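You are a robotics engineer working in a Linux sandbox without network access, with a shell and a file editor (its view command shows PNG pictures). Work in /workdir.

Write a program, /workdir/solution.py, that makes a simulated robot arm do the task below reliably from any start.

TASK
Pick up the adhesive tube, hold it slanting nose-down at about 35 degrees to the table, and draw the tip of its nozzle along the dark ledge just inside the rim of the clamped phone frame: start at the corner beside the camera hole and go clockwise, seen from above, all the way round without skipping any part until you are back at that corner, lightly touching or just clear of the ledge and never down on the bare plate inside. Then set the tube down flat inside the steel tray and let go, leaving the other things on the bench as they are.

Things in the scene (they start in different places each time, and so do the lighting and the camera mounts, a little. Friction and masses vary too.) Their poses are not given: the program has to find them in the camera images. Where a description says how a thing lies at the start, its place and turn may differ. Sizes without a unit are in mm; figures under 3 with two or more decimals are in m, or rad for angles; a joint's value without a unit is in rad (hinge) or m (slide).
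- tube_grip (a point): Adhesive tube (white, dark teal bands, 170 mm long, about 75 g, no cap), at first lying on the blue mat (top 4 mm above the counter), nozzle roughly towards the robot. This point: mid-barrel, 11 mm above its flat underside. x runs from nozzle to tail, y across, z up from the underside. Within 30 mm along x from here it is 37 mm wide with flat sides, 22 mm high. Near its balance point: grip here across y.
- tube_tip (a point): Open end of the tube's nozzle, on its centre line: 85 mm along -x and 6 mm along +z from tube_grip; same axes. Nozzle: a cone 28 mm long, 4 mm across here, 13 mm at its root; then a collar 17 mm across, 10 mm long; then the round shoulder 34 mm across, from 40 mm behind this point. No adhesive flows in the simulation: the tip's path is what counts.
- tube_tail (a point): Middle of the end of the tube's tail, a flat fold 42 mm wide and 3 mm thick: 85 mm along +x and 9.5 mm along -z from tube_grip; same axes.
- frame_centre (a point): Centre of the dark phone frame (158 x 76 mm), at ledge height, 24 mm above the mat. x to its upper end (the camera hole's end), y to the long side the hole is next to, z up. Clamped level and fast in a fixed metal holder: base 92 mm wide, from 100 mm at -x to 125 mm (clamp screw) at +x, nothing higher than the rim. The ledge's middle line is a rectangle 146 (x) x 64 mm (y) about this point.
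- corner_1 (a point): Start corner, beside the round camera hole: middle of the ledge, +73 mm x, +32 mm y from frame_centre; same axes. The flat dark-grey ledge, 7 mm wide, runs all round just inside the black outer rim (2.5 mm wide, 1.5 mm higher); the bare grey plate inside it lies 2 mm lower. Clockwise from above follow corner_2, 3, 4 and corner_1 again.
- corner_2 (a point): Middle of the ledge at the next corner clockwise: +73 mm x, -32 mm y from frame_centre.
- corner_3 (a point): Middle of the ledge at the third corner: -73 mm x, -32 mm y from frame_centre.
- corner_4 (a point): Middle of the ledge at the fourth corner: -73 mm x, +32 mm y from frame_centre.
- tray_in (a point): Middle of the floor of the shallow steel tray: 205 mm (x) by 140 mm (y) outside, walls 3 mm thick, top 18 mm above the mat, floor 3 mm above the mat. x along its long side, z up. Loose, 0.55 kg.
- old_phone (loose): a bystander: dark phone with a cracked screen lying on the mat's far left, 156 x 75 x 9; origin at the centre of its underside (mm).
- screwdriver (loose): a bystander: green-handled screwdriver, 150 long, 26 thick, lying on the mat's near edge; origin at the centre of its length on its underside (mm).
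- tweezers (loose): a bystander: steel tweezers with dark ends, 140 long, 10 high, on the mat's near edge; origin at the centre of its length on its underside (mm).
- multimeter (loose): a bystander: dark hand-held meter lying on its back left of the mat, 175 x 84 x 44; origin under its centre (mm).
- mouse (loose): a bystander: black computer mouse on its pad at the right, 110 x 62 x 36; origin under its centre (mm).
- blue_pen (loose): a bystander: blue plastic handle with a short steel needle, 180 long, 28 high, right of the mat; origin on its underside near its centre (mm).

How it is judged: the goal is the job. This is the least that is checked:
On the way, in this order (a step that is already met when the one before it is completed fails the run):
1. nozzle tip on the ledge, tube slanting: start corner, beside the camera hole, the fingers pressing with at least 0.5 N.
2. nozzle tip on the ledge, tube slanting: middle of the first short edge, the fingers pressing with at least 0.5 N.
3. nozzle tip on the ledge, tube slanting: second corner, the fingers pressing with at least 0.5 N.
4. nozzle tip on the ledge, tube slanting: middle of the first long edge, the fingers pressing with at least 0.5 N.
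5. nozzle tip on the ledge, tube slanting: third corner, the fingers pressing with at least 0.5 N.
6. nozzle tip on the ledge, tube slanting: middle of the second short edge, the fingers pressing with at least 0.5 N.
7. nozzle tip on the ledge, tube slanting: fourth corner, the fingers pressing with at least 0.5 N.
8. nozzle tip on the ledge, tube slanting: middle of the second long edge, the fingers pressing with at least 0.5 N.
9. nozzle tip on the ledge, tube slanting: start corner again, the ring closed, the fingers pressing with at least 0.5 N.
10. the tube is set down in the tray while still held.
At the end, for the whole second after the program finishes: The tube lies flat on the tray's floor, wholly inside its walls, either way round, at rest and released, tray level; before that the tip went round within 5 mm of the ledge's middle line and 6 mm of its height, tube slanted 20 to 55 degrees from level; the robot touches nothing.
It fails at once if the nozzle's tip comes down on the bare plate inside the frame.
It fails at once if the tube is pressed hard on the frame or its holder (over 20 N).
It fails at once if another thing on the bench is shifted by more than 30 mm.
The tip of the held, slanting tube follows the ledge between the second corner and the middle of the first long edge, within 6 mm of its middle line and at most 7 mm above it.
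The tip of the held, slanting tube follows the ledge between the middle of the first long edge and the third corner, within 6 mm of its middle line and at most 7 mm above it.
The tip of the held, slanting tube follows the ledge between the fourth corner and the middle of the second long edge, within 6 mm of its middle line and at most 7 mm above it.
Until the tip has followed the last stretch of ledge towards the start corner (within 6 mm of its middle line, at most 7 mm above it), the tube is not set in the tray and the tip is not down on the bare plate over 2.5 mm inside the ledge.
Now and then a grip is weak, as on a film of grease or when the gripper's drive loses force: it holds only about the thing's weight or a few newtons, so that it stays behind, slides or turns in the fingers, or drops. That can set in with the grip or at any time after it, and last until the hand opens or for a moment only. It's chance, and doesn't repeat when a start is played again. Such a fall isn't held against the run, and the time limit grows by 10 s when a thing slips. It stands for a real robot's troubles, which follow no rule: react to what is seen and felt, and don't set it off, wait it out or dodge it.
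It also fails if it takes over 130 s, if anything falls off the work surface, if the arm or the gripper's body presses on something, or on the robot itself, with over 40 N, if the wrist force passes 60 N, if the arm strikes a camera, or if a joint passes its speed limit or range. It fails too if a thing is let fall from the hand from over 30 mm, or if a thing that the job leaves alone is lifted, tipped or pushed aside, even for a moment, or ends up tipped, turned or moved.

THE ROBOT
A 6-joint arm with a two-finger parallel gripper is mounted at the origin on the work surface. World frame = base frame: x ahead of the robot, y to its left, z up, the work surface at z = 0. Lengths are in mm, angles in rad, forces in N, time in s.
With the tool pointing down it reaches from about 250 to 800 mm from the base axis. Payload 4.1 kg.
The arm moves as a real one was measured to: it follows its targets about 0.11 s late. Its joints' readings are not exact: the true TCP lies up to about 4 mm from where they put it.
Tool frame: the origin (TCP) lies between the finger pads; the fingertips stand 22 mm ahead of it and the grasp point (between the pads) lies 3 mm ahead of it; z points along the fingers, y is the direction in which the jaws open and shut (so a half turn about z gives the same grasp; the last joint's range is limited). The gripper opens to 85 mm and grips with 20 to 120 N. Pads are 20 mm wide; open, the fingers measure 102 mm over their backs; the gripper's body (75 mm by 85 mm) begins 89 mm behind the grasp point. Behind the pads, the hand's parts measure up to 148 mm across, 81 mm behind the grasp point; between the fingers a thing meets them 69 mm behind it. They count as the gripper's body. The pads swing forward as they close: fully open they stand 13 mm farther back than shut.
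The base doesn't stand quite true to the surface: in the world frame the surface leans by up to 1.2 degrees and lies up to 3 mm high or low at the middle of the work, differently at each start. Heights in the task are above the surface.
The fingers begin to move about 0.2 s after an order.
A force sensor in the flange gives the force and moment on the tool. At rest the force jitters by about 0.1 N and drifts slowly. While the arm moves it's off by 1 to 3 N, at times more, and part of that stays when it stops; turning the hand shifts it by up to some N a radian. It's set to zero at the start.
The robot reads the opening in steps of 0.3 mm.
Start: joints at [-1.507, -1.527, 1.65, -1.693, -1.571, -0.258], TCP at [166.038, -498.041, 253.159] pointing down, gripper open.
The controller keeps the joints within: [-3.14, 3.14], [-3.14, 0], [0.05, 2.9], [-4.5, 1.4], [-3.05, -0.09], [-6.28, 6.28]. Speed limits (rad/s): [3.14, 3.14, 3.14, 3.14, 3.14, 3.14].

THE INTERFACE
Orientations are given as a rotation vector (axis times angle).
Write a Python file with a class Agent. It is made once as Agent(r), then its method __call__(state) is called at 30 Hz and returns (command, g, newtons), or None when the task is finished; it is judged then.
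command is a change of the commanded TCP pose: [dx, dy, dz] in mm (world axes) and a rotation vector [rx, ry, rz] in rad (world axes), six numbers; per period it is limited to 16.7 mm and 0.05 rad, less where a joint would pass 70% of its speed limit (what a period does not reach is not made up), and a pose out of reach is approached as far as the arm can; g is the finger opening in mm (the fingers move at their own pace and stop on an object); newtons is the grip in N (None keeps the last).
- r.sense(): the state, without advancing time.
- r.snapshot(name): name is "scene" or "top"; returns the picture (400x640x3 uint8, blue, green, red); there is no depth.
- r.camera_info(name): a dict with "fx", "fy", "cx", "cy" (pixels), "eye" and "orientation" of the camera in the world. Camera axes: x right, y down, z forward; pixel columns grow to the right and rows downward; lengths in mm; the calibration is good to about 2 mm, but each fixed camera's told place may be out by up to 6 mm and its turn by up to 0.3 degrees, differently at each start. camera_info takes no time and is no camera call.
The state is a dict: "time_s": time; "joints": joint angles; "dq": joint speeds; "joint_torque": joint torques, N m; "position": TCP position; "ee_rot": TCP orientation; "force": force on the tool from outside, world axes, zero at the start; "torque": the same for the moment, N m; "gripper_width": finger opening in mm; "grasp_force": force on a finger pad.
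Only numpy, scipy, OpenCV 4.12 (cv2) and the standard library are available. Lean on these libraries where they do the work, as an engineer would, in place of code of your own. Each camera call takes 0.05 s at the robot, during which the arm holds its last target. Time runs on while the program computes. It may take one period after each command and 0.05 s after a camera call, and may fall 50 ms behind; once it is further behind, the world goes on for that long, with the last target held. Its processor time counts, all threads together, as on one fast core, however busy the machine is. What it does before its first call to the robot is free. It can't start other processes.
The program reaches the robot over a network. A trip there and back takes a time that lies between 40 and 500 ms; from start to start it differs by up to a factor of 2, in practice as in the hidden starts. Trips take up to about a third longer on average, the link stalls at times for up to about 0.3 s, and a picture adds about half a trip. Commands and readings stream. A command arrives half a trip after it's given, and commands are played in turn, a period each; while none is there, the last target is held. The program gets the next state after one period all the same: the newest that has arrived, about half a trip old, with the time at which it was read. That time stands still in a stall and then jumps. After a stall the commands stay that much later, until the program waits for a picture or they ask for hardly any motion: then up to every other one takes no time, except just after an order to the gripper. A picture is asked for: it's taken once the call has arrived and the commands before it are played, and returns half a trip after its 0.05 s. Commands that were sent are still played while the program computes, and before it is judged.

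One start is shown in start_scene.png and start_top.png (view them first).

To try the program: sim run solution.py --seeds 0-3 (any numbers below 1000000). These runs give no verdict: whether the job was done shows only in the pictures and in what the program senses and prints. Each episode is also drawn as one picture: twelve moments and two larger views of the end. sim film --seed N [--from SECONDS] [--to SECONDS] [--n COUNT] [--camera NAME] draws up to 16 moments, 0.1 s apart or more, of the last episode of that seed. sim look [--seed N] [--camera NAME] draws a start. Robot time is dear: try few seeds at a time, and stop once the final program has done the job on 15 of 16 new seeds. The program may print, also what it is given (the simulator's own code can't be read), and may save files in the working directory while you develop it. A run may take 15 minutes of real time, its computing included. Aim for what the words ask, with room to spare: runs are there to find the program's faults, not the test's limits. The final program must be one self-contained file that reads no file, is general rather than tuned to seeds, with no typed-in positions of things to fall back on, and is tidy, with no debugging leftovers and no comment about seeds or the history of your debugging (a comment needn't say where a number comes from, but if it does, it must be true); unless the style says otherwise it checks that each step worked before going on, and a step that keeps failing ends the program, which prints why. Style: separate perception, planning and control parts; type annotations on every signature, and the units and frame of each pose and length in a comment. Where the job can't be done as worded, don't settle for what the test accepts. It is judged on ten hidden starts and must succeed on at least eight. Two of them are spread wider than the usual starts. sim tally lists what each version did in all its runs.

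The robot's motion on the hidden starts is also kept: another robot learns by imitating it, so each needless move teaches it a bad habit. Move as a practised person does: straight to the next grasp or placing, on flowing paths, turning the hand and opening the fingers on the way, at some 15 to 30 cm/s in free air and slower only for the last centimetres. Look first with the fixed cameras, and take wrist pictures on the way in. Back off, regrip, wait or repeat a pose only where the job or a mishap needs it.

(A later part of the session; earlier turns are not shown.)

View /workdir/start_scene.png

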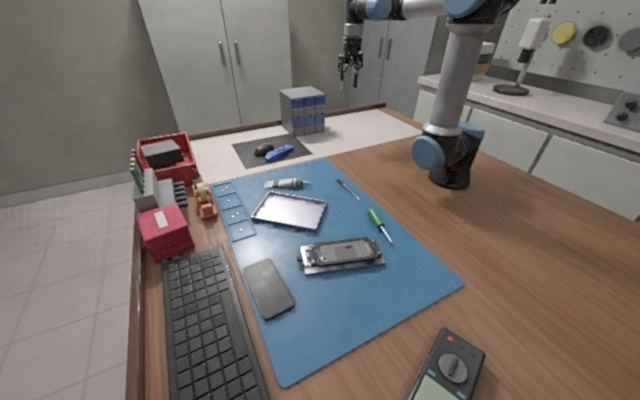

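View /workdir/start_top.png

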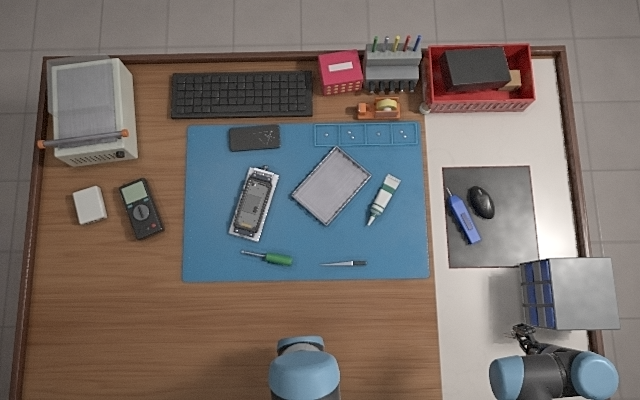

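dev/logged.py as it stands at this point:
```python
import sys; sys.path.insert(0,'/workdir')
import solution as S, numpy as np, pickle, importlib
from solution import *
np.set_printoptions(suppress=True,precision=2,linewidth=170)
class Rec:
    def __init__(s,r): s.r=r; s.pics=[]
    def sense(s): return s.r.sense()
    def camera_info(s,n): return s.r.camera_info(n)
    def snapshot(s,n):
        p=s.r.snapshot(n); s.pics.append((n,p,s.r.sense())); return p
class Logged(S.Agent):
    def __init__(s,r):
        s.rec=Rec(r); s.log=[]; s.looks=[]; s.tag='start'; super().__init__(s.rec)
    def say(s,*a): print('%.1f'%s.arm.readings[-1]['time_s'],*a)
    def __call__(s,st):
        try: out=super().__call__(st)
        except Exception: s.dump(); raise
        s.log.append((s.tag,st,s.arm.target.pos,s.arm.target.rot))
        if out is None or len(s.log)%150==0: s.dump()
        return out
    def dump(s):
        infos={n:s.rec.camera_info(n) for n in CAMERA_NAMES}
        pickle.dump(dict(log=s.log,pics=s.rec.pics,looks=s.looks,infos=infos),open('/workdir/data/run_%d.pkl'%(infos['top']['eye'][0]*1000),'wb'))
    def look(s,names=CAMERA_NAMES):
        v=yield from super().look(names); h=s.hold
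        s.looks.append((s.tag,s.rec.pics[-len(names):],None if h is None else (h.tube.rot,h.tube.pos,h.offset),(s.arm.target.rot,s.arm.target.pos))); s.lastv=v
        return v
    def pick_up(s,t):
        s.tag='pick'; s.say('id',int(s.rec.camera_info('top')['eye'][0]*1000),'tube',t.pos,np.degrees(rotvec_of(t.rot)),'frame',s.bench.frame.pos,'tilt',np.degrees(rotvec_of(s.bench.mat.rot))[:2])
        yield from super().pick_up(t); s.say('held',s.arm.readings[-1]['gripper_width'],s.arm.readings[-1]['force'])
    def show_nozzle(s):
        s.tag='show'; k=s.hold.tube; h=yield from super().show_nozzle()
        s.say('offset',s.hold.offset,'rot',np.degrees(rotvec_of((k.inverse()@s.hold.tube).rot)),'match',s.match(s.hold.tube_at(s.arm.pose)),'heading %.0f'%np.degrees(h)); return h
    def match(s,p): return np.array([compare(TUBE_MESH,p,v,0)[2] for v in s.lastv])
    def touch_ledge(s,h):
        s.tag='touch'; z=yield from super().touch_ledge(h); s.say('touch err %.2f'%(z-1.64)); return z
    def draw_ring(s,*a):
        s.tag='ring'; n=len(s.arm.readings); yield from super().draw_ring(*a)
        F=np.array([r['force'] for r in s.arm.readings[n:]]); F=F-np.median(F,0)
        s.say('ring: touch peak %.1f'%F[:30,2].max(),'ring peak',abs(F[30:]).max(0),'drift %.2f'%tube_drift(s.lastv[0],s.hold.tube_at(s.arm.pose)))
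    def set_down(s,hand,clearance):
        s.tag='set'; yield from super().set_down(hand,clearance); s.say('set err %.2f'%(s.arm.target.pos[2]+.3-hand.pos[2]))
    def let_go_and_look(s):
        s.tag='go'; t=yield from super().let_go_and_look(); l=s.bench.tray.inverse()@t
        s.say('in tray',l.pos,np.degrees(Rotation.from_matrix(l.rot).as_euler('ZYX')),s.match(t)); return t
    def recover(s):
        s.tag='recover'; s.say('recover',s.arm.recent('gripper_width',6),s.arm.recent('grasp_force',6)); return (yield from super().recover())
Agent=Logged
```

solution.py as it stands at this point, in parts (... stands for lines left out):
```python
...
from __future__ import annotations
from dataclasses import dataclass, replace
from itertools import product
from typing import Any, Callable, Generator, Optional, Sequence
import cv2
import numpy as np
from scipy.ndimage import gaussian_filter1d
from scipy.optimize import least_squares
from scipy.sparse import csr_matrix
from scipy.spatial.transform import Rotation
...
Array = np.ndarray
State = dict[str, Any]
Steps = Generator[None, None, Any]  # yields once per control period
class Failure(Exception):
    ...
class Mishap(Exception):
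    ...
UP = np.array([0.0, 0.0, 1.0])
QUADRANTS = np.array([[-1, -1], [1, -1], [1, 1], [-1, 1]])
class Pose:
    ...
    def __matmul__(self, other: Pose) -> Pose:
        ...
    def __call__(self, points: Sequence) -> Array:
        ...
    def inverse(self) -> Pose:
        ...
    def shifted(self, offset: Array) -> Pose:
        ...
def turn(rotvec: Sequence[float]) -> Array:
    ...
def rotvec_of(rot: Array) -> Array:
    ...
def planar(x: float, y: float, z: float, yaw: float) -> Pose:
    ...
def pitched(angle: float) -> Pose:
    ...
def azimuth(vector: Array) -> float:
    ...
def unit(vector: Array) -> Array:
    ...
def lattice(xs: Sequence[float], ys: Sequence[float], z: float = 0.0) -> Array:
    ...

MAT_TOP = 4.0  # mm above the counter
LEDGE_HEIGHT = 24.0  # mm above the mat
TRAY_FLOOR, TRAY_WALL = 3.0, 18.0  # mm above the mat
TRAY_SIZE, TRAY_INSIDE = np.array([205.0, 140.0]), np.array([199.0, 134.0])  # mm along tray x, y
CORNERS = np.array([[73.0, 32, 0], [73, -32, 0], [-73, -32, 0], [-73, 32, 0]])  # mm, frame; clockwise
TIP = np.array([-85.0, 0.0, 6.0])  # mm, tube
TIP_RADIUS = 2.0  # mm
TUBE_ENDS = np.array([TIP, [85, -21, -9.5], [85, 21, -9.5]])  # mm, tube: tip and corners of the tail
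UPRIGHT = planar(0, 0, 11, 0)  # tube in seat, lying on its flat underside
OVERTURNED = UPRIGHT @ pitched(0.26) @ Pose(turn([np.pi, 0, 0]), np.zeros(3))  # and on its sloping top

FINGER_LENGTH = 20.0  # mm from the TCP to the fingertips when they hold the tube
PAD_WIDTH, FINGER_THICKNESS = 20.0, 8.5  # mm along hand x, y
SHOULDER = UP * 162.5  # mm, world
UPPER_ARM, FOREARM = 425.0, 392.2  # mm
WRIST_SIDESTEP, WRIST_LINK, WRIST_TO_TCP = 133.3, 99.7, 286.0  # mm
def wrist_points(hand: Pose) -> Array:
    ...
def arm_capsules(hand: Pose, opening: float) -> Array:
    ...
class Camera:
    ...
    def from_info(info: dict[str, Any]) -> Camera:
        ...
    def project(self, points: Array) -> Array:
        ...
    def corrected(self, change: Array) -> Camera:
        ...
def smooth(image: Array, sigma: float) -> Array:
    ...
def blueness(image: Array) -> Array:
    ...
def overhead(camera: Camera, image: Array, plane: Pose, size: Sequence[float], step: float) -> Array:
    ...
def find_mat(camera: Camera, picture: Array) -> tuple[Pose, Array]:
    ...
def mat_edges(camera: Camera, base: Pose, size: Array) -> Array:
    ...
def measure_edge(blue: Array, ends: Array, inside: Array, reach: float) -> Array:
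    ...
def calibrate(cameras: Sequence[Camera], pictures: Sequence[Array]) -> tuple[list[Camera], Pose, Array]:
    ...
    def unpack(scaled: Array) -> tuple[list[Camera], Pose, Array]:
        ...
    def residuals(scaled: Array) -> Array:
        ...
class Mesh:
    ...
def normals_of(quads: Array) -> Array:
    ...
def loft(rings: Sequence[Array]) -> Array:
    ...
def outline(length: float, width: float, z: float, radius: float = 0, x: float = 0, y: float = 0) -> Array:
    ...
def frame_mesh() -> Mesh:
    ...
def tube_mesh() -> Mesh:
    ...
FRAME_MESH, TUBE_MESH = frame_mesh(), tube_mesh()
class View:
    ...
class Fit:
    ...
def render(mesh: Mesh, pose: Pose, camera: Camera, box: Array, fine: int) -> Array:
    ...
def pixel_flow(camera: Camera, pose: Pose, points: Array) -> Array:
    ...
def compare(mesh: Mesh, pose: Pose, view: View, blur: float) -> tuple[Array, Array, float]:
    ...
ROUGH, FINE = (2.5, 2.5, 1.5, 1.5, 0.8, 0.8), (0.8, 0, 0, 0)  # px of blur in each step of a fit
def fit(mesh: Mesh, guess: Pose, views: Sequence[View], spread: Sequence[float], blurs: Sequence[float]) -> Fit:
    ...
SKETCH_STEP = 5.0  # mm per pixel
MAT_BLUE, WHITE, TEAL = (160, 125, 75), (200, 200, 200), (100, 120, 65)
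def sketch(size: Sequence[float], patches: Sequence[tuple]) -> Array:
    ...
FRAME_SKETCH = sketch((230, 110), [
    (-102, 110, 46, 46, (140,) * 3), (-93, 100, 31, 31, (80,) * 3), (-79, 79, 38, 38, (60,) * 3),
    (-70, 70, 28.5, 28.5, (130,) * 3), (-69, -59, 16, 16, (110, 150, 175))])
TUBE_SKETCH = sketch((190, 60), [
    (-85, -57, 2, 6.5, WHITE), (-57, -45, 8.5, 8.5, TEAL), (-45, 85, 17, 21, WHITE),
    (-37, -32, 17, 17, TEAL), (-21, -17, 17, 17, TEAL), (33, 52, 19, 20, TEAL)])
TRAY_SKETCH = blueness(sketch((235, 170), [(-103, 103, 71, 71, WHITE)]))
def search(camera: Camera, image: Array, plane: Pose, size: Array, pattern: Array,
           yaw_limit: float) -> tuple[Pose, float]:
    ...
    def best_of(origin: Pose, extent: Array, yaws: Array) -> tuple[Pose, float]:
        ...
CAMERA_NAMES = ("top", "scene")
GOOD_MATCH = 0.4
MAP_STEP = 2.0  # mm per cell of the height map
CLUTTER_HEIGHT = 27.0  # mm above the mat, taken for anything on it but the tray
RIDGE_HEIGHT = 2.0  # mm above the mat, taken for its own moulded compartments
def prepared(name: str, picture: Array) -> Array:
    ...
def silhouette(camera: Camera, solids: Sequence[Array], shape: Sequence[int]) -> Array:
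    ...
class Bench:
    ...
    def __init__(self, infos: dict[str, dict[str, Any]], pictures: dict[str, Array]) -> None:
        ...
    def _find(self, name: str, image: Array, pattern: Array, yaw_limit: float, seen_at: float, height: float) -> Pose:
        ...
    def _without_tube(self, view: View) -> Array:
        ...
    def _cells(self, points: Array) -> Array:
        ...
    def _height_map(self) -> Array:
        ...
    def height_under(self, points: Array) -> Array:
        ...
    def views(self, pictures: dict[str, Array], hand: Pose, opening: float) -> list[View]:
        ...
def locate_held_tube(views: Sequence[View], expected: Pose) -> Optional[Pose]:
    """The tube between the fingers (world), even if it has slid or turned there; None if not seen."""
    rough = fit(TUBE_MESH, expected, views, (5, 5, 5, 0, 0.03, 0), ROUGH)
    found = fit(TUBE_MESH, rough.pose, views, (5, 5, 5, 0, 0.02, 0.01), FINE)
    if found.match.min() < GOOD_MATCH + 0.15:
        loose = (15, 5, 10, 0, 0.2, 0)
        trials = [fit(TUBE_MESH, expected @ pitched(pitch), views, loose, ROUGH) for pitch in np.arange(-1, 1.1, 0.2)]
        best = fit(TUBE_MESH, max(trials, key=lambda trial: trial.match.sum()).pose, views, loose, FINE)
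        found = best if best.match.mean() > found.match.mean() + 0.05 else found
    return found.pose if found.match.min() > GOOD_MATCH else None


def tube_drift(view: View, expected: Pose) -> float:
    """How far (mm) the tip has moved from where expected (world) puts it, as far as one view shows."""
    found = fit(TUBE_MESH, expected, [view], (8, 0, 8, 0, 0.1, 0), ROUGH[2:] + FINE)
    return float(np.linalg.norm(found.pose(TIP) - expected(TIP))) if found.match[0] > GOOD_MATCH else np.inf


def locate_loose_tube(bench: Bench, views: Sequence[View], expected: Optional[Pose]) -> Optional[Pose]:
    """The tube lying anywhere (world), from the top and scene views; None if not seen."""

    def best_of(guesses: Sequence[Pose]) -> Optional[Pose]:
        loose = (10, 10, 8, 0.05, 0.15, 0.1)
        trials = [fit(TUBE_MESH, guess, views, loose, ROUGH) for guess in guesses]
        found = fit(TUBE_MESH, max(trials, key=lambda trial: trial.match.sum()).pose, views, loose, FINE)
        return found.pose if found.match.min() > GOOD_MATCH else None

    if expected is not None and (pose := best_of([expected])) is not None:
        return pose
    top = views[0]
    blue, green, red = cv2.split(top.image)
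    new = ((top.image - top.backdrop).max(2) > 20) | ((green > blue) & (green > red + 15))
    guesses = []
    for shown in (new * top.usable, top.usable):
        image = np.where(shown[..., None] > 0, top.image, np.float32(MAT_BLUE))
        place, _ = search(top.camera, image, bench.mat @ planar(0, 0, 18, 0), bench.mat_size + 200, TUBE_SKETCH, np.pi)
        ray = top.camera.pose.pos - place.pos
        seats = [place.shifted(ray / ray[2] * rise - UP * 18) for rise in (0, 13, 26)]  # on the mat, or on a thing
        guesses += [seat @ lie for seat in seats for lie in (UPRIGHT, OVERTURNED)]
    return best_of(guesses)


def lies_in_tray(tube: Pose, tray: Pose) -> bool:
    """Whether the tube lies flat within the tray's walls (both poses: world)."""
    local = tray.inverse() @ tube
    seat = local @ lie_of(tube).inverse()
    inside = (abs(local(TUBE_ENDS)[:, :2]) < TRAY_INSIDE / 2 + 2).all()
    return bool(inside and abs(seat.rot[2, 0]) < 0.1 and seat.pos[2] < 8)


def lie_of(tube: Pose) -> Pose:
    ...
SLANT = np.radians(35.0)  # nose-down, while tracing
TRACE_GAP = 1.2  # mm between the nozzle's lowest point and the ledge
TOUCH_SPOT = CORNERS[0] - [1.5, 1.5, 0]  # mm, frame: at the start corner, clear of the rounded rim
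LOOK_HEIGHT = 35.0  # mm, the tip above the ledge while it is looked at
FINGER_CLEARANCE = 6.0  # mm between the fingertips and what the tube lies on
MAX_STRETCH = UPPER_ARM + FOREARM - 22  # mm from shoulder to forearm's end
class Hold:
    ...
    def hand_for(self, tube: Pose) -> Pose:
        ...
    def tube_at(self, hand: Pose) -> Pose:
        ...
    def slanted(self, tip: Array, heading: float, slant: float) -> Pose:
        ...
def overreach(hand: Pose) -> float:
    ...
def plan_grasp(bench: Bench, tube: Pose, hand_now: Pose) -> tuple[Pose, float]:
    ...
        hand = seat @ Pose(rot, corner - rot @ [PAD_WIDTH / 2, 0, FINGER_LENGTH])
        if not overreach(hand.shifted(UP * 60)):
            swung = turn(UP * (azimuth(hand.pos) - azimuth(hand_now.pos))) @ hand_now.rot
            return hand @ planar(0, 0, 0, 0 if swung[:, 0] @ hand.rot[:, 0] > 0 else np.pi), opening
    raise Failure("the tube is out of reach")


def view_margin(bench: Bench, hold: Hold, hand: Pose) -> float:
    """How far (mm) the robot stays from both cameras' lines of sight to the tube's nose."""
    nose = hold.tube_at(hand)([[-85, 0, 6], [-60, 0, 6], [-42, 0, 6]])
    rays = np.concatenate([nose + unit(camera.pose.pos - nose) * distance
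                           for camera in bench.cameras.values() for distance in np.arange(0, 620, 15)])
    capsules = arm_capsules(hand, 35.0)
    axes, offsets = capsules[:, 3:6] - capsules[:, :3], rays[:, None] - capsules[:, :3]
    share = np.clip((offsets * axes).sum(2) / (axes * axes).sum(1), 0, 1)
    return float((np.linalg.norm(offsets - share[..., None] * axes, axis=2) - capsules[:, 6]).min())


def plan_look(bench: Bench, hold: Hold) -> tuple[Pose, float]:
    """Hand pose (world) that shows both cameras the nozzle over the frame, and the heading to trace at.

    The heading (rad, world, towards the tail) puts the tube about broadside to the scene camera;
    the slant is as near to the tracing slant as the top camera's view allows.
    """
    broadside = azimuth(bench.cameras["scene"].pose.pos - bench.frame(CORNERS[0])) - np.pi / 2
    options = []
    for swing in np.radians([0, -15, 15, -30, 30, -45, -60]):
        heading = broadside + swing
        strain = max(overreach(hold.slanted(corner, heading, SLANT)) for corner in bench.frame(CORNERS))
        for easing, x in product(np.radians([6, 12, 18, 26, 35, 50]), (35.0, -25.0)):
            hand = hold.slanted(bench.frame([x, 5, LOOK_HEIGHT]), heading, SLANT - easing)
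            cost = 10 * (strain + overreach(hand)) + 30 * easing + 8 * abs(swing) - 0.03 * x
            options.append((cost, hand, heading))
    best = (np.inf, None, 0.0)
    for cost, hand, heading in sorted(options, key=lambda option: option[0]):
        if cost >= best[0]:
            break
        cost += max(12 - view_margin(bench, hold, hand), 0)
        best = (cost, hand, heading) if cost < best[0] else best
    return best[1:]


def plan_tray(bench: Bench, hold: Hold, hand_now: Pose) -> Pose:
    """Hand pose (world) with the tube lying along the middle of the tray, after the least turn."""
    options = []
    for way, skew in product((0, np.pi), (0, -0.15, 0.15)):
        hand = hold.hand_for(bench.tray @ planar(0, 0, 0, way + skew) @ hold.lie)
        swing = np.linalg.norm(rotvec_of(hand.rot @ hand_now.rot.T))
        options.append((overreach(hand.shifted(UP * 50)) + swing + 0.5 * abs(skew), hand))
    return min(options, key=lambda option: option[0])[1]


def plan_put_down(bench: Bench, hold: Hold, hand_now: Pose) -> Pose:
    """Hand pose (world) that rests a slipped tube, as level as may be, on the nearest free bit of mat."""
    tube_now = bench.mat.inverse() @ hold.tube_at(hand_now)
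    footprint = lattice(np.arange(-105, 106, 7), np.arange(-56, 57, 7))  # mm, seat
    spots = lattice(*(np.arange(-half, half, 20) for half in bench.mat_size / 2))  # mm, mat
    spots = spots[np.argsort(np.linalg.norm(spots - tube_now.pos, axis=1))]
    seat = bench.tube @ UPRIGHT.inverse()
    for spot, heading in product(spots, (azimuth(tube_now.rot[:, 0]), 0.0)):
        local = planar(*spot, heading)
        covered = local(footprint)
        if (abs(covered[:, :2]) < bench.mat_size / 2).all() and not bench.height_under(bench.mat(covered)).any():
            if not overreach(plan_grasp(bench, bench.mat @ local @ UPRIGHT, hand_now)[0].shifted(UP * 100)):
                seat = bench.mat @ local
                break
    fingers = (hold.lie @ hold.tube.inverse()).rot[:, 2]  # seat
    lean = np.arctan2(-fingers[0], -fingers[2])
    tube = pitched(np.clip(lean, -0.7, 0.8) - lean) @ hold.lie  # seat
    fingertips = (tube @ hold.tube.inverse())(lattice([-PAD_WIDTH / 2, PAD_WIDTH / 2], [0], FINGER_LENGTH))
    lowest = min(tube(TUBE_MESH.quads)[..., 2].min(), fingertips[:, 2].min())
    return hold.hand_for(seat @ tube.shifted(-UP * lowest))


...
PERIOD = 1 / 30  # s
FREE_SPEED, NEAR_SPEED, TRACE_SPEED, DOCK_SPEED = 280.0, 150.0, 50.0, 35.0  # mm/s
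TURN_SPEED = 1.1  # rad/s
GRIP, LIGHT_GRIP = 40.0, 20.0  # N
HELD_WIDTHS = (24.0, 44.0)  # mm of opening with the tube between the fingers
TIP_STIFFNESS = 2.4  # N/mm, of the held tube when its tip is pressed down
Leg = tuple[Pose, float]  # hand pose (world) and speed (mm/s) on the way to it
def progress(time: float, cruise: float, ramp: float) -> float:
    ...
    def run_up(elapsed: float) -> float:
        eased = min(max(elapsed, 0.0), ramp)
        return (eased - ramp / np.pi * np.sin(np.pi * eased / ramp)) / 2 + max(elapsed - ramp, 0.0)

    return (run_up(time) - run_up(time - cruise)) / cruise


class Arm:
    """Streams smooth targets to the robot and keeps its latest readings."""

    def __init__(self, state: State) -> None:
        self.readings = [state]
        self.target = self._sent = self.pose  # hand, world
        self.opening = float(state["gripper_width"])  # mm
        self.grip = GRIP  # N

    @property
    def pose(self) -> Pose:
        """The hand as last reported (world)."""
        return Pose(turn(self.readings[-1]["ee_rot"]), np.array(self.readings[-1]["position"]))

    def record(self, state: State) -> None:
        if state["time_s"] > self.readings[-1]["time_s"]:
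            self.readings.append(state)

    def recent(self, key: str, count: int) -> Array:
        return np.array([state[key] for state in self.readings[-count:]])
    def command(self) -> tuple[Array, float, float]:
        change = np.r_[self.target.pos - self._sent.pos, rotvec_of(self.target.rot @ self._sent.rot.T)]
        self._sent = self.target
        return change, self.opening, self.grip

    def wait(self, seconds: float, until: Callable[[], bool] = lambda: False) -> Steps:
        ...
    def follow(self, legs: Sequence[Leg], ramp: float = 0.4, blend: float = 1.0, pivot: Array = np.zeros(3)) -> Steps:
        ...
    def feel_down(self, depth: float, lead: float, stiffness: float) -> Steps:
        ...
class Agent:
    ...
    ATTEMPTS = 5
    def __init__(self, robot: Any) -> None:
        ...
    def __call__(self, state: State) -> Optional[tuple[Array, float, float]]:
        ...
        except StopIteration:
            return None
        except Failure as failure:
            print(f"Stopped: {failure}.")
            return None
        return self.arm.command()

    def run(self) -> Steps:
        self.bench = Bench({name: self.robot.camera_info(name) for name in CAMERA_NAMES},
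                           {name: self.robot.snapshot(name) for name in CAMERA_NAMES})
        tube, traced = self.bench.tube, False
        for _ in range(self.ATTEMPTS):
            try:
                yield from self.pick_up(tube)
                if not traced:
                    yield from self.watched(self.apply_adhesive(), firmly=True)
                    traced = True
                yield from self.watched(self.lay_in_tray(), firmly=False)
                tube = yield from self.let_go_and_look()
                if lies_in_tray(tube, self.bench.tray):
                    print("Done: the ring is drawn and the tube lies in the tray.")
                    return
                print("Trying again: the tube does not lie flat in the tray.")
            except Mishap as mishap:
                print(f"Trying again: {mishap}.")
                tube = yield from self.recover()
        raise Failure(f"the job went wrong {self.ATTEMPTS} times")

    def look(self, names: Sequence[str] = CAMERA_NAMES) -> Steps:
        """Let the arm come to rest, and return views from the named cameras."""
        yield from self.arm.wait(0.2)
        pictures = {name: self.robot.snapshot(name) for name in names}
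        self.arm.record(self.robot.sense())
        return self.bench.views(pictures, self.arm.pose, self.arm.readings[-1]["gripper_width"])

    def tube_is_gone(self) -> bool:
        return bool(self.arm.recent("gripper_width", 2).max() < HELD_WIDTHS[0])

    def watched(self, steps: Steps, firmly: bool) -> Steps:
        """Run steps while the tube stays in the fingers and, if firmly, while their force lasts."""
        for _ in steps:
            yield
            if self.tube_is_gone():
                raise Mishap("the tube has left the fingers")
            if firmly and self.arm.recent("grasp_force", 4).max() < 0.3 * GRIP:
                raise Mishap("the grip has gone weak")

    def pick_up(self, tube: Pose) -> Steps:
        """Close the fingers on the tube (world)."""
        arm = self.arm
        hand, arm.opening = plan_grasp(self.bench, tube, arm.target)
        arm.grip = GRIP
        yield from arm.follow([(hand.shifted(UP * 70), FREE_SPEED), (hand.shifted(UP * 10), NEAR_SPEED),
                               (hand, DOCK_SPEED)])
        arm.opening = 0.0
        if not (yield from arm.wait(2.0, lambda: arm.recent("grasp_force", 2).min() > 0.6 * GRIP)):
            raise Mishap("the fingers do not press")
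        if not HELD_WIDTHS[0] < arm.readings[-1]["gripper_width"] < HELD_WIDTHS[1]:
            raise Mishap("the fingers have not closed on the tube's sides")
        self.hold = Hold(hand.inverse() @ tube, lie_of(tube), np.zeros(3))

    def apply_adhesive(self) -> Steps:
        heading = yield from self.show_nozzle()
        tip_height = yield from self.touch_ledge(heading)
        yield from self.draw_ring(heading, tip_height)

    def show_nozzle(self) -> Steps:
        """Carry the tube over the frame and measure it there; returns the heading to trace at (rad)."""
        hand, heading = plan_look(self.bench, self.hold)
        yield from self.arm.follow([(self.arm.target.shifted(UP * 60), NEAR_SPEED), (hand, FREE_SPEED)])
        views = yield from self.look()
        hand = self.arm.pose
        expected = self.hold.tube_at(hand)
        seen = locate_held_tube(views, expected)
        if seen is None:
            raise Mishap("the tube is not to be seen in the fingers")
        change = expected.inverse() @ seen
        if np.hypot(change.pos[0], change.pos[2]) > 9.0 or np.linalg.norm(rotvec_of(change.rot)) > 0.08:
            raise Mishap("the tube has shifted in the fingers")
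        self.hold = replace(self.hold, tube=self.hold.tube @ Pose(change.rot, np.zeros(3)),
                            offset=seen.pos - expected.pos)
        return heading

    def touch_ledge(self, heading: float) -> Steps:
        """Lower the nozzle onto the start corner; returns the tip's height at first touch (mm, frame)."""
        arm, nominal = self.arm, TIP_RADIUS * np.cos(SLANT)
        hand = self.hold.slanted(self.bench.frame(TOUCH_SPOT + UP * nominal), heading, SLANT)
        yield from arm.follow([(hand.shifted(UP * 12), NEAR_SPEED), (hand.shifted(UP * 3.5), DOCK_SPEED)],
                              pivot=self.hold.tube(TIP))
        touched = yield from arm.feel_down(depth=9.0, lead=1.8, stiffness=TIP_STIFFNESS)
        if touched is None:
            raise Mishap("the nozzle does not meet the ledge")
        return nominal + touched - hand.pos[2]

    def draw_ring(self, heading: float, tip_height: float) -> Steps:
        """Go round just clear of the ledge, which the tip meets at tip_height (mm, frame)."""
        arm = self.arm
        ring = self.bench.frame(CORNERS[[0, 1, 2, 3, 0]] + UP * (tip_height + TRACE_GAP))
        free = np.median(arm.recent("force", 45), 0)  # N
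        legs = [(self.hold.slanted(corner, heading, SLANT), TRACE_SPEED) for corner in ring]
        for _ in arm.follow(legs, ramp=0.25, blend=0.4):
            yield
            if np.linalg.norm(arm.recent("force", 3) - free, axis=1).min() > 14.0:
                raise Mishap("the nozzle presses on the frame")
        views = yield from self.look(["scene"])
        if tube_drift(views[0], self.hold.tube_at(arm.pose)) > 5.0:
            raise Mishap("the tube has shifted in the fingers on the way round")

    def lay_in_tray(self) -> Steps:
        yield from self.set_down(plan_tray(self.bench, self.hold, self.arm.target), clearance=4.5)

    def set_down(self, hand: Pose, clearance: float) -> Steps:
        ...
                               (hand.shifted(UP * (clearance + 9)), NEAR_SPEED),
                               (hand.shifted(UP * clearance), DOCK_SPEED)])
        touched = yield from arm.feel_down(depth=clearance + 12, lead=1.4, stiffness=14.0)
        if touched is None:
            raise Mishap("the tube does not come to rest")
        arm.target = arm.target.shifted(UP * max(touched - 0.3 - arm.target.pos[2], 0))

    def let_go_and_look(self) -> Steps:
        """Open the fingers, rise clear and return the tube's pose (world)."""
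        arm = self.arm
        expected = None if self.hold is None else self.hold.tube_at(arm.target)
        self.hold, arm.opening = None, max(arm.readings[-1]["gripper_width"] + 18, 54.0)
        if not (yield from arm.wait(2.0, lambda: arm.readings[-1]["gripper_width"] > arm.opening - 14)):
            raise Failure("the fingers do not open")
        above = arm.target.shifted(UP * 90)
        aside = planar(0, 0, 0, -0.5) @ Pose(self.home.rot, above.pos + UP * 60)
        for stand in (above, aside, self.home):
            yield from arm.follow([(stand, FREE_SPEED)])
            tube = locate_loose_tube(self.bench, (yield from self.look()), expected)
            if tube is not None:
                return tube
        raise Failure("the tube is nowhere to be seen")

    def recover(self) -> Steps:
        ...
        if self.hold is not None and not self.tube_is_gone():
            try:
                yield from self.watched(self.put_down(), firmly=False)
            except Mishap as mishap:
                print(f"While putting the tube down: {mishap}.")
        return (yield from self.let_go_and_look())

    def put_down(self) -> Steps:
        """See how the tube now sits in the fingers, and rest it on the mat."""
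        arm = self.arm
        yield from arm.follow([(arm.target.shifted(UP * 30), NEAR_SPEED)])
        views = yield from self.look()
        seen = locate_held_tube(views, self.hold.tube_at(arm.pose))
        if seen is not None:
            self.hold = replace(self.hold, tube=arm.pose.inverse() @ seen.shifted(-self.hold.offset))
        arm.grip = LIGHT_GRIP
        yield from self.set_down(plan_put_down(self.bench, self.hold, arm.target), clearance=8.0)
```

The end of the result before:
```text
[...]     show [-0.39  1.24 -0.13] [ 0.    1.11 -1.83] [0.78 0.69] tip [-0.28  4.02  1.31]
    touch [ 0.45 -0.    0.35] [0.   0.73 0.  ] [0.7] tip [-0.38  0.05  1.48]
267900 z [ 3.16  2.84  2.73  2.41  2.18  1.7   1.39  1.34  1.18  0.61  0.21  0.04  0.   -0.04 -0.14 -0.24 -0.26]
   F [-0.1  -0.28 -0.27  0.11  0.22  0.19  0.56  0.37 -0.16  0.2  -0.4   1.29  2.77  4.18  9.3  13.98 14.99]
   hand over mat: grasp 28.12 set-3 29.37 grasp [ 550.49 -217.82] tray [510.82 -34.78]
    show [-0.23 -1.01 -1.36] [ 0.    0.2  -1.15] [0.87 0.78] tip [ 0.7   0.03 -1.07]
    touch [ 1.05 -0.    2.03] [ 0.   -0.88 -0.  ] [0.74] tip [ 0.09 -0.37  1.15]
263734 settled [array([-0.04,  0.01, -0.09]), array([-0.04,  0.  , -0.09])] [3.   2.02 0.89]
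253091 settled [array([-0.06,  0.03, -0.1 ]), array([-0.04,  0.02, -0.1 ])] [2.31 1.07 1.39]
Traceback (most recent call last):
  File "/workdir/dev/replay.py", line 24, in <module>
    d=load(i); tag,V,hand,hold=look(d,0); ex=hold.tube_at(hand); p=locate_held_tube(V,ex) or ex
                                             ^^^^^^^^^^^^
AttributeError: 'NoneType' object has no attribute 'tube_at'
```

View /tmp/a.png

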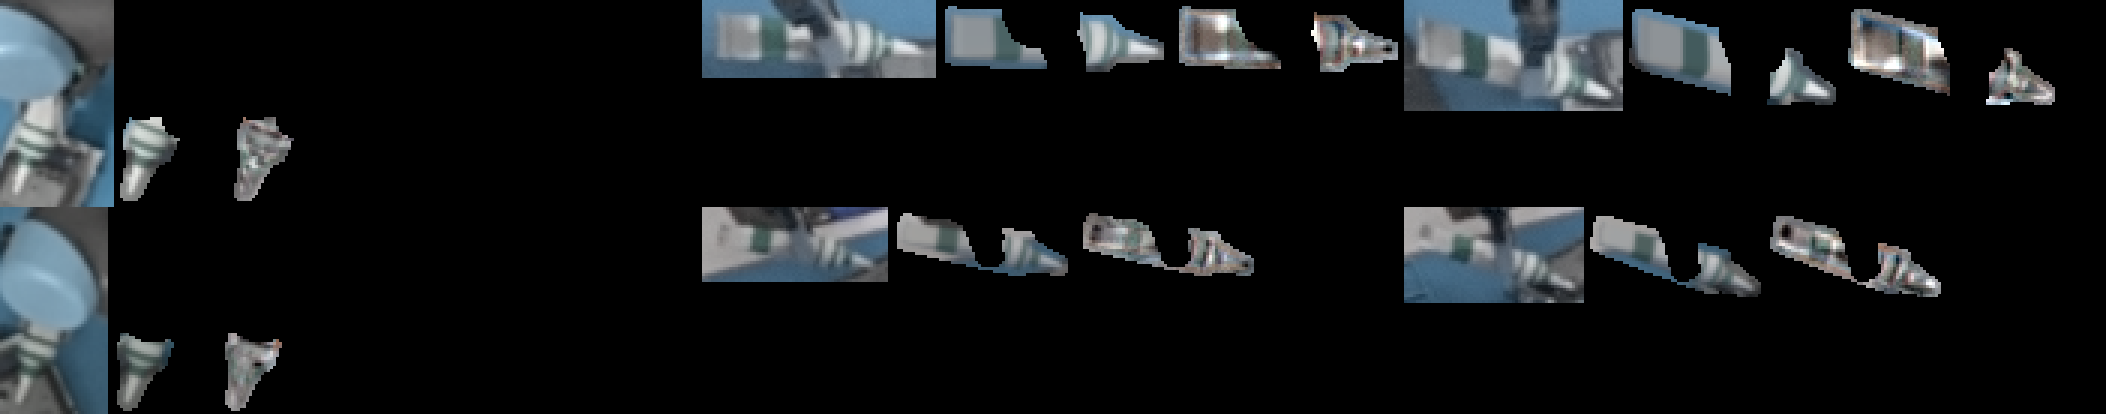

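```bash
cd /workdir; python3 - <<'E'
s=open('solution.py').read()
def rep(a,b):
    global s
    assert s.count(a)==1,a
    s=s.replace(a,b)
def between(a,b,new):
    global s
    i=s.index(a); j=s.index(b,i) if b else len(s); s=s[:i]+new+s[j:]
rep('''(5, 5, 5, 0, 0.02, 0.01), FINE)''','''(5, 5, 5, 0, 0.02, 0.003), FINE)''')
rep('''(5, 5, 5, 0, 0.03, 0), ROUGH)''','''(5, 5, 5, 0, 0.02, 0), ROUGH)''')
between('def locate_loose_tube','def lies_in_tray','''def locate_loose_tube(bench: Bench, views: Sequence[View]) -> Optional[Pose]:
    """The tube lying anywhere (world), from the top and scene views; None unless both show it."""
    top, loose = views[0], (10, 10, 8, 0.05, 0.15, 0.1)
    blue, green, red = cv2.split(top.image)
    new = ((top.image - top.backdrop).max(2) > 20) | ((green > blue) & (green > red + 15))
    for shown in (new * top.usable, top.usable):
        image = np.where(shown[..., None] > 0, top.image, np.float32(MAT_BLUE))
        place, _ = search(top.camera, image, bench.mat @ planar(0, 0, 18, 0), bench.mat_size + 200, TUBE_SKETCH, np.pi)
        ray = top.camera.pose.pos - place.pos
        seats = [place.shifted(ray / ray[2] * rise - UP * 18) for rise in (0, 13, 26)]  # on the mat, or on a thing
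        trials = [fit(TUBE_MESH, seat @ lie, views, loose, ROUGH) for seat in seats for lie in (UPRIGHT, OVERTURNED)]
        found = fit(TUBE_MESH, max(trials, key=lambda trial: trial.match.sum()).pose, views, loose, FINE)
        if found.match.min() > GOOD_MATCH:
            return found.pose
    return None


def seen_in_tray(bench: Bench, views: Sequence[View], expected: Pose) -> bool:
    """Whether a view shows the tube lying in the tray, near where it was let go (world)."""
    found = fit(TUBE_MESH, expected, views, (6, 6, 2, 0, 0.02, 0.05), ROUGH + FINE)
    return found.match.max() > GOOD_MATCH + 0.15 and lies_in_tray(found.pose, bench.tray)


''')
between('def view_margin','def plan_look','''def view_margin(bench: Bench, hand: Pose, points: Array) -> float:
    """How far (mm) the robot, at a hand pose, stays from both cameras' lines of sight to points (world)."""
    rays = np.concatenate([points + unit(camera.pose.pos - points) * distance
                           for camera in bench.cameras.values() for distance in np.arange(0, 620, 15)])
    capsules = arm_capsules(hand, 35.0)
    axes, offsets = capsules[:, 3:6] - capsules[:, :3], rays[:, None] - capsules[:, :3]
    share = np.clip((offsets * axes).sum(2) / (axes * axes).sum(1), 0, 1)
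    return float((np.linalg.norm(offsets - share[..., None] * axes, axis=2) - capsules[:, 6]).min())


''')
rep("max(12 - view_margin(bench, hold, hand), 0)","max(12 - view_margin(bench, hand, hold.tube_at(hand)(NOSE)), 0)")
rep("TIP_RADIUS = 2.0  # mm\n","TIP_RADIUS = 2.0  # mm\nNOSE = TIP + lattice((0, 25, 43), (0,))  # mm, tube: tip, root of the nozzle and shoulder\n")
rep('''def plan_put_down(''','''def plan_vantage(bench: Bench, hand_now: Pose, tube: Pose) -> Pose:
    """Nearest raised hand pose (world) that lets both cameras see the bench under a tube pose (world)."""
    x, y, _ = bench.mat.inverse()(tube.pos)
    ground = (bench.mat @ planar(x, y, 20, azimuth(tube.rot[:, 0])))(lattice((-70, 0, 70), (-20, 20)))
    raised = hand_now.shifted(UP * max(bench.mat.pos[2] + 115 - hand_now.pos[2], 0))
    stands = [planar(0, 0, 0, swing) @ raised for swing in (0, -0.12, 0.12, -0.24, 0.24, -0.36, -0.5)]
    return next((stand for stand in stands if view_margin(bench, stand, ground) > 0), stands[-1])


def plan_put_down(''')
rep('''        hand = hold.hand_for(bench.tray @ planar(0, 0, 0, way + skew) @ hold.lie)
''','''        # The tray is reached at the height of the grasp, so errors in height cancel without the offset.
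        hand = hold.hand_for(bench.tray @ planar(0, 0, hold.offset[2], way + skew) @ hold.lie)
''')
rep('''        self.opening = float(state["gripper_width"])  # mm
''','''        self._step = np.zeros(6)  # the last command: mm, rad
        self.opening = float(state["gripper_width"])  # mm
''')
between('''        change = np.r_[self.target.pos''','    def wait(','''        self._step = np.r_[self.target.pos - self._sent.pos, rotvec_of(self.target.rot @ self._sent.rot.T)]
        self._sent = self.target
        return self._step, self.opening, self.grip

    def brake(self) -> Steps:
        """Ease out of a move that has been broken off."""
        for step in np.outer((0.8, 0.6, 0.4, 0.2), self._step):
            self.target = Pose(turn(step[3:]) @ self.target.rot, self.target.pos + step[:3])
            yield

''')
between('    def run(self)','    def look(','''    def run(self) -> Steps:
        self.bench = Bench({name: self.robot.camera_info(name) for name in CAMERA_NAMES},
                           {name: self.robot.snapshot(name) for name in CAMERA_NAMES})
        tube, traced = self.bench.tube, False
        for _ in range(self.ATTEMPTS):
            try:
                yield from self.pick_up(tube)
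                if not traced:
                    yield from self.watched(self.apply_adhesive(), firmly=True)
                    traced = True
                yield from self.watched(self.lay_in_tray(), firmly=False)
            except Mishap as mishap:
                print(f"Trying again: {mishap}.")
                tube = yield from self.recover(tube)
                continue
            tube = yield from self.leave_in_tray()
            if tube is None:
                print("Done: the ring is drawn and the tube lies in the tray.")
                return
            print("Trying again: the tube does not lie flat in the tray.")
        raise Failure(f"the job went wrong {self.ATTEMPTS} times")

''')
rep('''        return self.bench.views(pictures, self.arm.pose, self.arm.readings[-1]["gripper_width"])''','''        return self.bench.views(pictures, self.arm.pose, self.arm.width)''')
rep('''    def record(self''','''    @property
    def width(self) -> float:
        """The finger opening as last reported (mm)."""
        return float(self.readings[-1]["gripper_width"])

    def record(self''')
rep('''float(state["gripper_width"])  # mm''','''self.width  # mm''')
rep('''< arm.readings[-1]["gripper_width"] < HELD''','''< arm.width < HELD''')
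rep('''        return Pose(turn(self.readings[-1]["ee_rot"]), np.array(self.readings[-1]["position"]))''','''        return hand_of(self.readings[-1])''')
rep('''class Arm:''','''def hand_of(state: State) -> Pose:
    """The reported hand pose (world)."""
    return Pose(turn(state["ee_rot"]), np.array(state["position"]))


class Arm:''')
between('''        hand = self.arm.pose
        expected''','    def touch_ledge','''        expected = self.hold.tube_at(self.arm.pose)
        seen = locate_held_tube(views, expected)
        if seen is None:
            raise Mishap("the tube is not to be seen in the fingers")
        change = expected.inverse() @ seen
        if np.hypot(change.pos[0], change.pos[2]) > 7.0 or np.linalg.norm(rotvec_of(change.rot)) > 0.065:
            raise Mishap("the tube has shifted in the fingers")
        self.hold = replace(self.hold, offset=seen(TIP) - expected(TIP))
        return heading

''')
rep("depth=9.0, lead=1.8","depth=8.5, lead=1.8")
rep("        return nominal + touched - hand.pos[2]\n","        # A push felt well above the height seen may be the rim, or the force reading wandering.\n        return nominal + min(touched - hand.pos[2], 2.0)\n")
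rep("> 5.0:\n            raise Mishap(\"the tube has shifted in the fingers on","> 4.5:\n            raise Mishap(\"the tube has shifted in the fingers on")
rep("self.arm.target), clearance=4.5)","self.arm.target), clearance=5.0)")
between('    def let_go_and_look','    def put_down','''    def let_go(self) -> Steps:
        arm = self.arm
        width = arm.width
        self.hold, arm.opening = None, max(width + 14, 52.0)
        if not (yield from arm.wait(2.0, lambda: arm.width > min(width + 4, 84.0))):
            raise Failure("the fingers do not open")

    def leave_in_tray(self) -> Steps:
        """Let go and rise; returns None if the tube lies in the tray, or else its pose (world)."""
        expected = self.hold.tube_at(self.arm.target)
        yield from self.let_go()
        yield from self.arm.follow([(self.arm.target.shifted(UP * 85), FREE_SPEED)])
        if seen_in_tray(self.bench, (yield from self.look()), expected):
            return None
        tube = yield from self.find_tube(expected)
        return None if lies_in_tray(tube, self.bench.tray) else tube

    def find_tube(self, last_known: Pose) -> Steps:
        """Take the empty hand out of the way and return the tube's pose (world)."""
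        arm = self.arm
        for stand in (plan_vantage(self.bench, arm.target, last_known), self.home):
            rise = UP * max(self.bench.mat.pos[2] + 90 - arm.target.pos[2], 0)
            legs = [(arm.target.shifted(rise), NEAR_SPEED)] if rise.any() else []
            yield from arm.follow(legs + [(stand, FREE_SPEED)])
            tube = locate_loose_tube(self.bench, (yield from self.look()))
            if tube is not None:
                return tube
        raise Failure("the tube is nowhere to be seen")

    def recover(self, picked_at: Pose) -> Steps:
        """After a mishap, put the tube down if it is still held; returns its pose (world)."""
        yield from self.arm.brake()
        last_known = picked_at
        if self.hold is not None:
            try:
                yield from self.watched(self.put_down(), firmly=False)
            except Mishap as mishap:
                print(f"Not put down: {mishap}.")
                yield from self.arm.brake()
            held = next(state for state in reversed(self.arm.readings) if state["gripper_width"] > HELD_WIDTHS[0])
            last_known = self.hold.tube_at(hand_of(held))
        yield from self.let_go()
        return (yield from self.find_tube(last_known))

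''')
rep('''        for _ in steps:
            yield
            if self.tube_is_gone():
''','''        for _ in steps:
            if self.arm.recent("gripper_width", 2).max() < HELD_WIDTHS[0]:
''')
rep('''                raise Mishap("the grip has gone weak")
''','''                raise Mishap("the grip has gone weak")
            yield
''')
between('    def tube_is_gone','    def watched','')
open('solution.py','w').write(s)

s=open('dev/logged.py').read()
between('    def show_nozzle','    def match','''    def show_nozzle(s):
        s.tag='show'; k=s.hold; h=yield from super().show_nozzle(); ex=k.tube_at(s.arm.pose); p=locate_held_tube(s.lastv,ex); e=ex.inverse()@p
        s.say('offset',s.hold.offset,'change',e.pos,np.degrees(rotvec_of(e.rot)),'match',s.match(p),'heading %.0f'%np.degrees(h)); return h
''')
between('    def let_go_and_look','Agent=Logged','''    def leave_in_tray(s):
        s.tag='go'; ex=s.hold.tube_at(s.arm.target); t=yield from super().leave_in_tray()
        f=fit(TUBE_MESH,ex,s.lastv,(6,6,2,0,.02,.05),ROUGH+FINE); l=s.bench.tray.inverse()@f.pose
        s.say('in tray',l.pos,np.degrees(Rotation.from_matrix(l.rot).as_euler('ZYX')),f.match); return t
    def recover(s,p):
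        s.tag='recover'; s.say('recover',s.arm.recent('gripper_width',6),s.arm.recent('grasp_force',6)); return (yield from super().recover(p))
''')
open('dev/logged.py','w').write(s)
E
sim run dev/logged.py --seeds 8-13
```

```text
seed 8: stopped at 130.01 s: out of time (130.01 s, 5.08 s of it while the program computed)
  peaks (forces smoothed over 0.04 s; joint_speed as a share of its limit): {'wrist_N': 12.43, 'joint_speed': 0.53}
  printed:
    0.0 id 299420 tube [ 563.89 -202.8    15.77] [ -0.34   0.41 -17.42] frame [590.24 -54.03  27.84] tilt [-0.28  0.46]
    5.2 held 33.804 [7.1  0.39 9.2 ]
    8.1 offset [ 2.87 -0.77 -4.81] change [ 1.01 -0.44 -2.14] [ 0.   -2.32 -0.06] match [0.79 0.64] heading -8
    Trying again: the nozzle does not meet the ledge.
    12.5 recover [33.8 33.8 33.8 33.8 33.8 33.8] [41.05 41.06 41.07 41.07 41.08 41.1 ]
    22.2 set err -3.92
    25.3 id 299420 tube [ 648.02 -181.53   14.15] [174.03  -0.05 -18.84] frame [590.24 -54.03  27.84] tilt [-0.28  0.46]
    28.1 held 33.804 [7.13 0.94 2.55]
    30.8 offset [-0.02 -1.05 -1.58] change [0.38 0.92 1.31] [ 0.    0.18 -0.03] match [0.66 0.62] heading -23
    33.1 touch err 2.00
    Trying again: the tube has shifted in the fingers on the way round.
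    43.4 recover [33.8 33.8 33.8 33.8 33.8 33.8] [41.93 41.93 41.93 41.93 41.93 41.94]
    52.4 set err -2.80
    55.7 id 299420 tube [ 649.9  -183.97   13.86] [174.44   0.91 -18.71] frame [590.24 -54.03  27.84] tilt [-0.28  0.46]
    58.5 held 33.804 [7.8  0.51 2.76]
    61.1 offset [-0.13 -1.56 -1.53] change [0.49 1.43 1.44] [ 0.    0.06 -0.04] match [0.68 0.62] heading -23
    63.5 touch err 2.00
    Trying again: the tube has shifted in the fingers on the way round.
    73.8 recover [33.8 33.8 33.8 33.8 33.8 33.8] [42.14 42.14 42.14 42.14 42.14 42.16]
    83.0 set err -2.96
    86.4 id 299420 tube [ 650.31 -184.03   13.92] [174.06   1.16 -18.41] frame [590.24 -54.03  27.84] tilt [-0.28  0.46]
    89.2 held 33.804 [7.91 1.43 3.41]
    91.9 offset [-0.33 -1.98 -1.16] change [0.5  1.89 1.61] [ 0.   -0.3  -0.04] match [0.68 0.63] heading -23
    94.4 touch err 2.00
    Trying again: the tube has shifted in the fingers on the way round.
    104.7 recover [33.8 33.8 33.8 33.8 33.8 33.8] [42.11 42.11 42.11 42.11 42.11 42.16]
    113.9 set err -2.84
    117.3 id 299420 tube [ 650.86 -183.81   14.  ] [174.22   1.16 -18.24] frame [590.24 -54.03  27.84] tilt [-0.28  0.46]
    120.3 held 33.804 [8.01 0.5  3.14]
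    122.8 offset [-0.07 -1.18 -0.87] change [0.43 1.05 1.38] [ 0.   -0.35 -0.04] match [0.65 0.61] heading -23
    125.6 touch err 2.00
seed 9: ran (34.05 s, 0.72 s of it while the program computed)
  peaks (forces smoothed over 0.04 s; joint_speed as a share of its limit): {'wrist_N': 12.85, 'joint_speed': 0.32}
  printed:
    0.0 id 287330 tube [555.52 113.07  15.08] [ -0.31   0.75 -17.83] frame [532.4  235.    27.99] tilt [-0.19  0.79]
    6.3 held 33.491 [-0.19  1.59  2.84]
    9.2 offset [2.76 3.41 1.03] change [1.11 4.22 2.92] [ 0.   -1.45 -0.08] match [0.81 0.64] heading -30
    13.8 touch err -2.89
    24.2 ring: touch peak 2.5 ring peak [1.87 1.63 1.58] drift 3.11
    29.2 set err 1.63
    32.3 in tray [-1.19  1.43 11.34] [-10.99   0.78  -0.02] [0.82 0.77]
    Done: the ring is drawn and the tube lies in the tray.
seed 10: ran (30.76 s, 0.67 s of it while the program computed)
  peaks (forces smoothed over 0.04 s; joint_speed as a share of its limit): {'wrist_N': 11.08, 'joint_speed': 0.36}
  printed:
    0.0 id 314079 tube [541.    18.37  15.75] [  0.5    0.91 -16.52] frame [561.88 225.1   30.72] tilt [0.63 0.82]
    5.4 held 33.804 [ 0.14 -1.54  6.81]
    8.2 offset [2.08 3.95 0.41] change [0.8  4.23 3.09] [ 0.   -1.92 -0.14] match [0.83 0.74] heading -21
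    11.7 touch err -1.12
    21.8 ring: touch peak 4.5 ring peak [1.67 1.39 1.57] drift 1.97
    26.5 set err 1.57
    29.1 in tray [ 0.29 -2.2  11.43] [ 6.32  0.5  -0.01] [0.82 0.79]
    Done: the ring is drawn and the tube lies in the tray.
seed 11: ran (98.42 s, 4.16 s of it while the program computed)
  peaks (forces smoothed over 0.04 s; joint_speed as a share of its limit): {'wrist_N': 12.59, 'joint_speed': 0.45}
  printed:
    0.0 id 253064 tube [ 570.12 -276.74   16.04] [-0.34 -0.08 10.17] frame [ 494.92 -101.36   27.89] tilt [-0.33 -0.11]
    5.4 held 33.491 [4.34 1.02 3.64]
    8.5 offset [0.26 0.38 1.09] change [0.54 0.32 3.35] [ 0.   -1.57 -0.08] match [0.8  0.51] heading -22
    14.1 touch err -3.40
    Trying again: the tube has shifted in the fingers on the way round.
    24.4 recover [33.49 33.49 33.49 33.49 33.49 33.49] [40.87 40.87 40.87 40.87 40.88 40.91]
    32.6 set err 2.04
    36.2 id 253064 tube [ 625.17 -259.09   16.15] [-3.15  0.45 -0.45] frame [ 494.92 -101.36   27.89] tilt [-0.33 -0.11]
    39.1 held 33.491 [4.66 0.23 3.17]
    42.0 offset [ 0.52 -0.67  1.19] change [ 1.16 -0.5   2.78] [ 0.   -1.25 -0.05] match [0.79 0.57] heading -22
    46.4 touch err -2.58
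    Trying again: the tube has shifted in the fingers on the way round.
    56.8 recover [33.49 33.49 33.49 33.49 33.49 33.49] [41.01 41.01 41.01 41.01 41.01 41.07]
    64.8 set err 2.66
    68.2 id 253064 tube [ 625.65 -258.43   16.03] [-4.5   0.33 -0.24] frame [ 494.92 -101.36   27.89] tilt [-0.33 -0.11]
    71.2 held 33.491 [4.08 0.58 3.31]
    74.1 offset [ 0.14 -0.81  1.67] change [ 0.95 -0.77  2.2 ] [ 0.   -0.49 -0.05] match [0.79 0.61] heading -22
    78.2 touch err -1.54
    88.7 ring: touch peak 3.1 ring peak [1.5  1.62 1.62] drift 3.88
    93.5 set err 1.18
    96.7 in tray [ 3.25  3.53 11.75] [-8.36 -2.23 -0.  ] [0.   0.76]
    Done: the ring is drawn and the tube lies in the tray.
seed 12: ran (45.25 s, 2.03 s of it while the program computed)
  peaks (forces smoothed over 0.04 s; joint_speed as a share of its limit): {'wrist_N': 13.33, 'joint_speed': 0.31}
  printed:
    0.0 id 258086 tube [627.6   53.91  14.99] [-0.59 -0.76 19.17] frame [503.71 215.26  24.89] tilt [-0.45 -0.85]
    5.9 held 33.804 [ 1.3  -0.36  6.03]
    Trying again: the grip has gone weak.
    6.3 recover [33.8  35.37 36.62 36.62 36.62 36.62] [42.38 25.27  4.74  4.75  4.75  5.17]
    Not put down: the tube has left the fingers.
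    10.1 id 258086 tube [626.96  57.29  14.73] [-4.41 -1.08 19.92] frame [503.71 215.26  24.89] tilt [-0.45 -0.85]
    13.2 held 33.804 [0.82 0.36 5.58]
    Trying again: the grip has gone weak.
    13.5 recover [33.8  34.12 36.62 36.62 36.93 36.93] [42.34 37.82  4.16  4.17  2.05  1.72]
    Not put down: the tube has left the fingers.
    17.0 id 258086 tube [625.75  59.96  14.94] [-4.45 -1.05 20.38] frame [503.71 215.26  24.89] tilt [-0.45 -0.85]
    20.1 held 33.804 [ 1.2  -0.02  6.14]
    23.4 offset [-1.76  2.5  -2.21] change [-3.49 -0.1  -0.02] [ 0.   -0.81 -0.09] match [0.71 0.69] heading -54
    26.6 touch err -1.17
    36.9 ring: touch peak 4.8 ring peak [1.39 1.96 1.66] drift 0.50
    41.0 set err 2.06
    43.7 in tray [-0.47  0.76  8.82] [ 5.92 -1.87  0.04] [0.67 0.63]
    Done: the ring is drawn and the tube lies in the tray.
seed 13: ran (39.88 s, 1.22 s of it while the program computed)
  peaks (forces smoothed over 0.04 s; joint_speed as a share of its limit): {'wrist_N': 14.73, 'joint_speed': 0.39}
  printed:
    0.0 id 308626 tube [501.73   1.62  16.13] [ 0.56  0.49 31.15] frame [479.97 271.43  31.27] tilt [0.4  0.62]
    5.5 held 33.804 [ 5.44 -0.63  6.3 ]
    Trying again: the grip has gone weak.
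    5.8 recover [33.8  36.31 36.62 36.62 36.62 36.62] [41.3  12.24  4.93  4.94  4.94  5.81]
    Not put down: the tube has left the fingers.
    9.3 id 308626 tube [501.87   4.9   16.05] [-0.11 -0.02 30.94] frame [479.97 271.43  31.27] tilt [0.4  0.62]
    12.2 held 33.804 [ 6.06 -0.75  7.81]
    16.2 offset [-2.12  1.59 -0.54] change [-1.93 -2.03  0.37] [ 0.   -0.23 -0.11] match [0.77 0.77] heading -82
    19.9 touch err -2.07
    30.2 ring: touch peak 4.4 ring peak [1.53 1.59 1.66] drift 0.75
    35.6 set err 0.97
    38.3 in tray [ 1.3  -0.76 11.68] [-172.47    0.77   -0.01] [0.67 0.83]
    Done: the ring is drawn and the tube lies in the tray.
seed 8 drawn, picture: /workdir/pics/film_22_8.png
seed 9 drawn, picture: /workdir/pics/film_22_9.png
seed 10 drawn, picture: /workdir/pics/film_22_10.png
seed 11 drawn, picture: /workdir/pics/film_22_11.png
seed 12 drawn, picture: /workdir/pics/film_22_12.png
seed 13 drawn, picture: /workdir/pics/film_22_13.png
6 run
```

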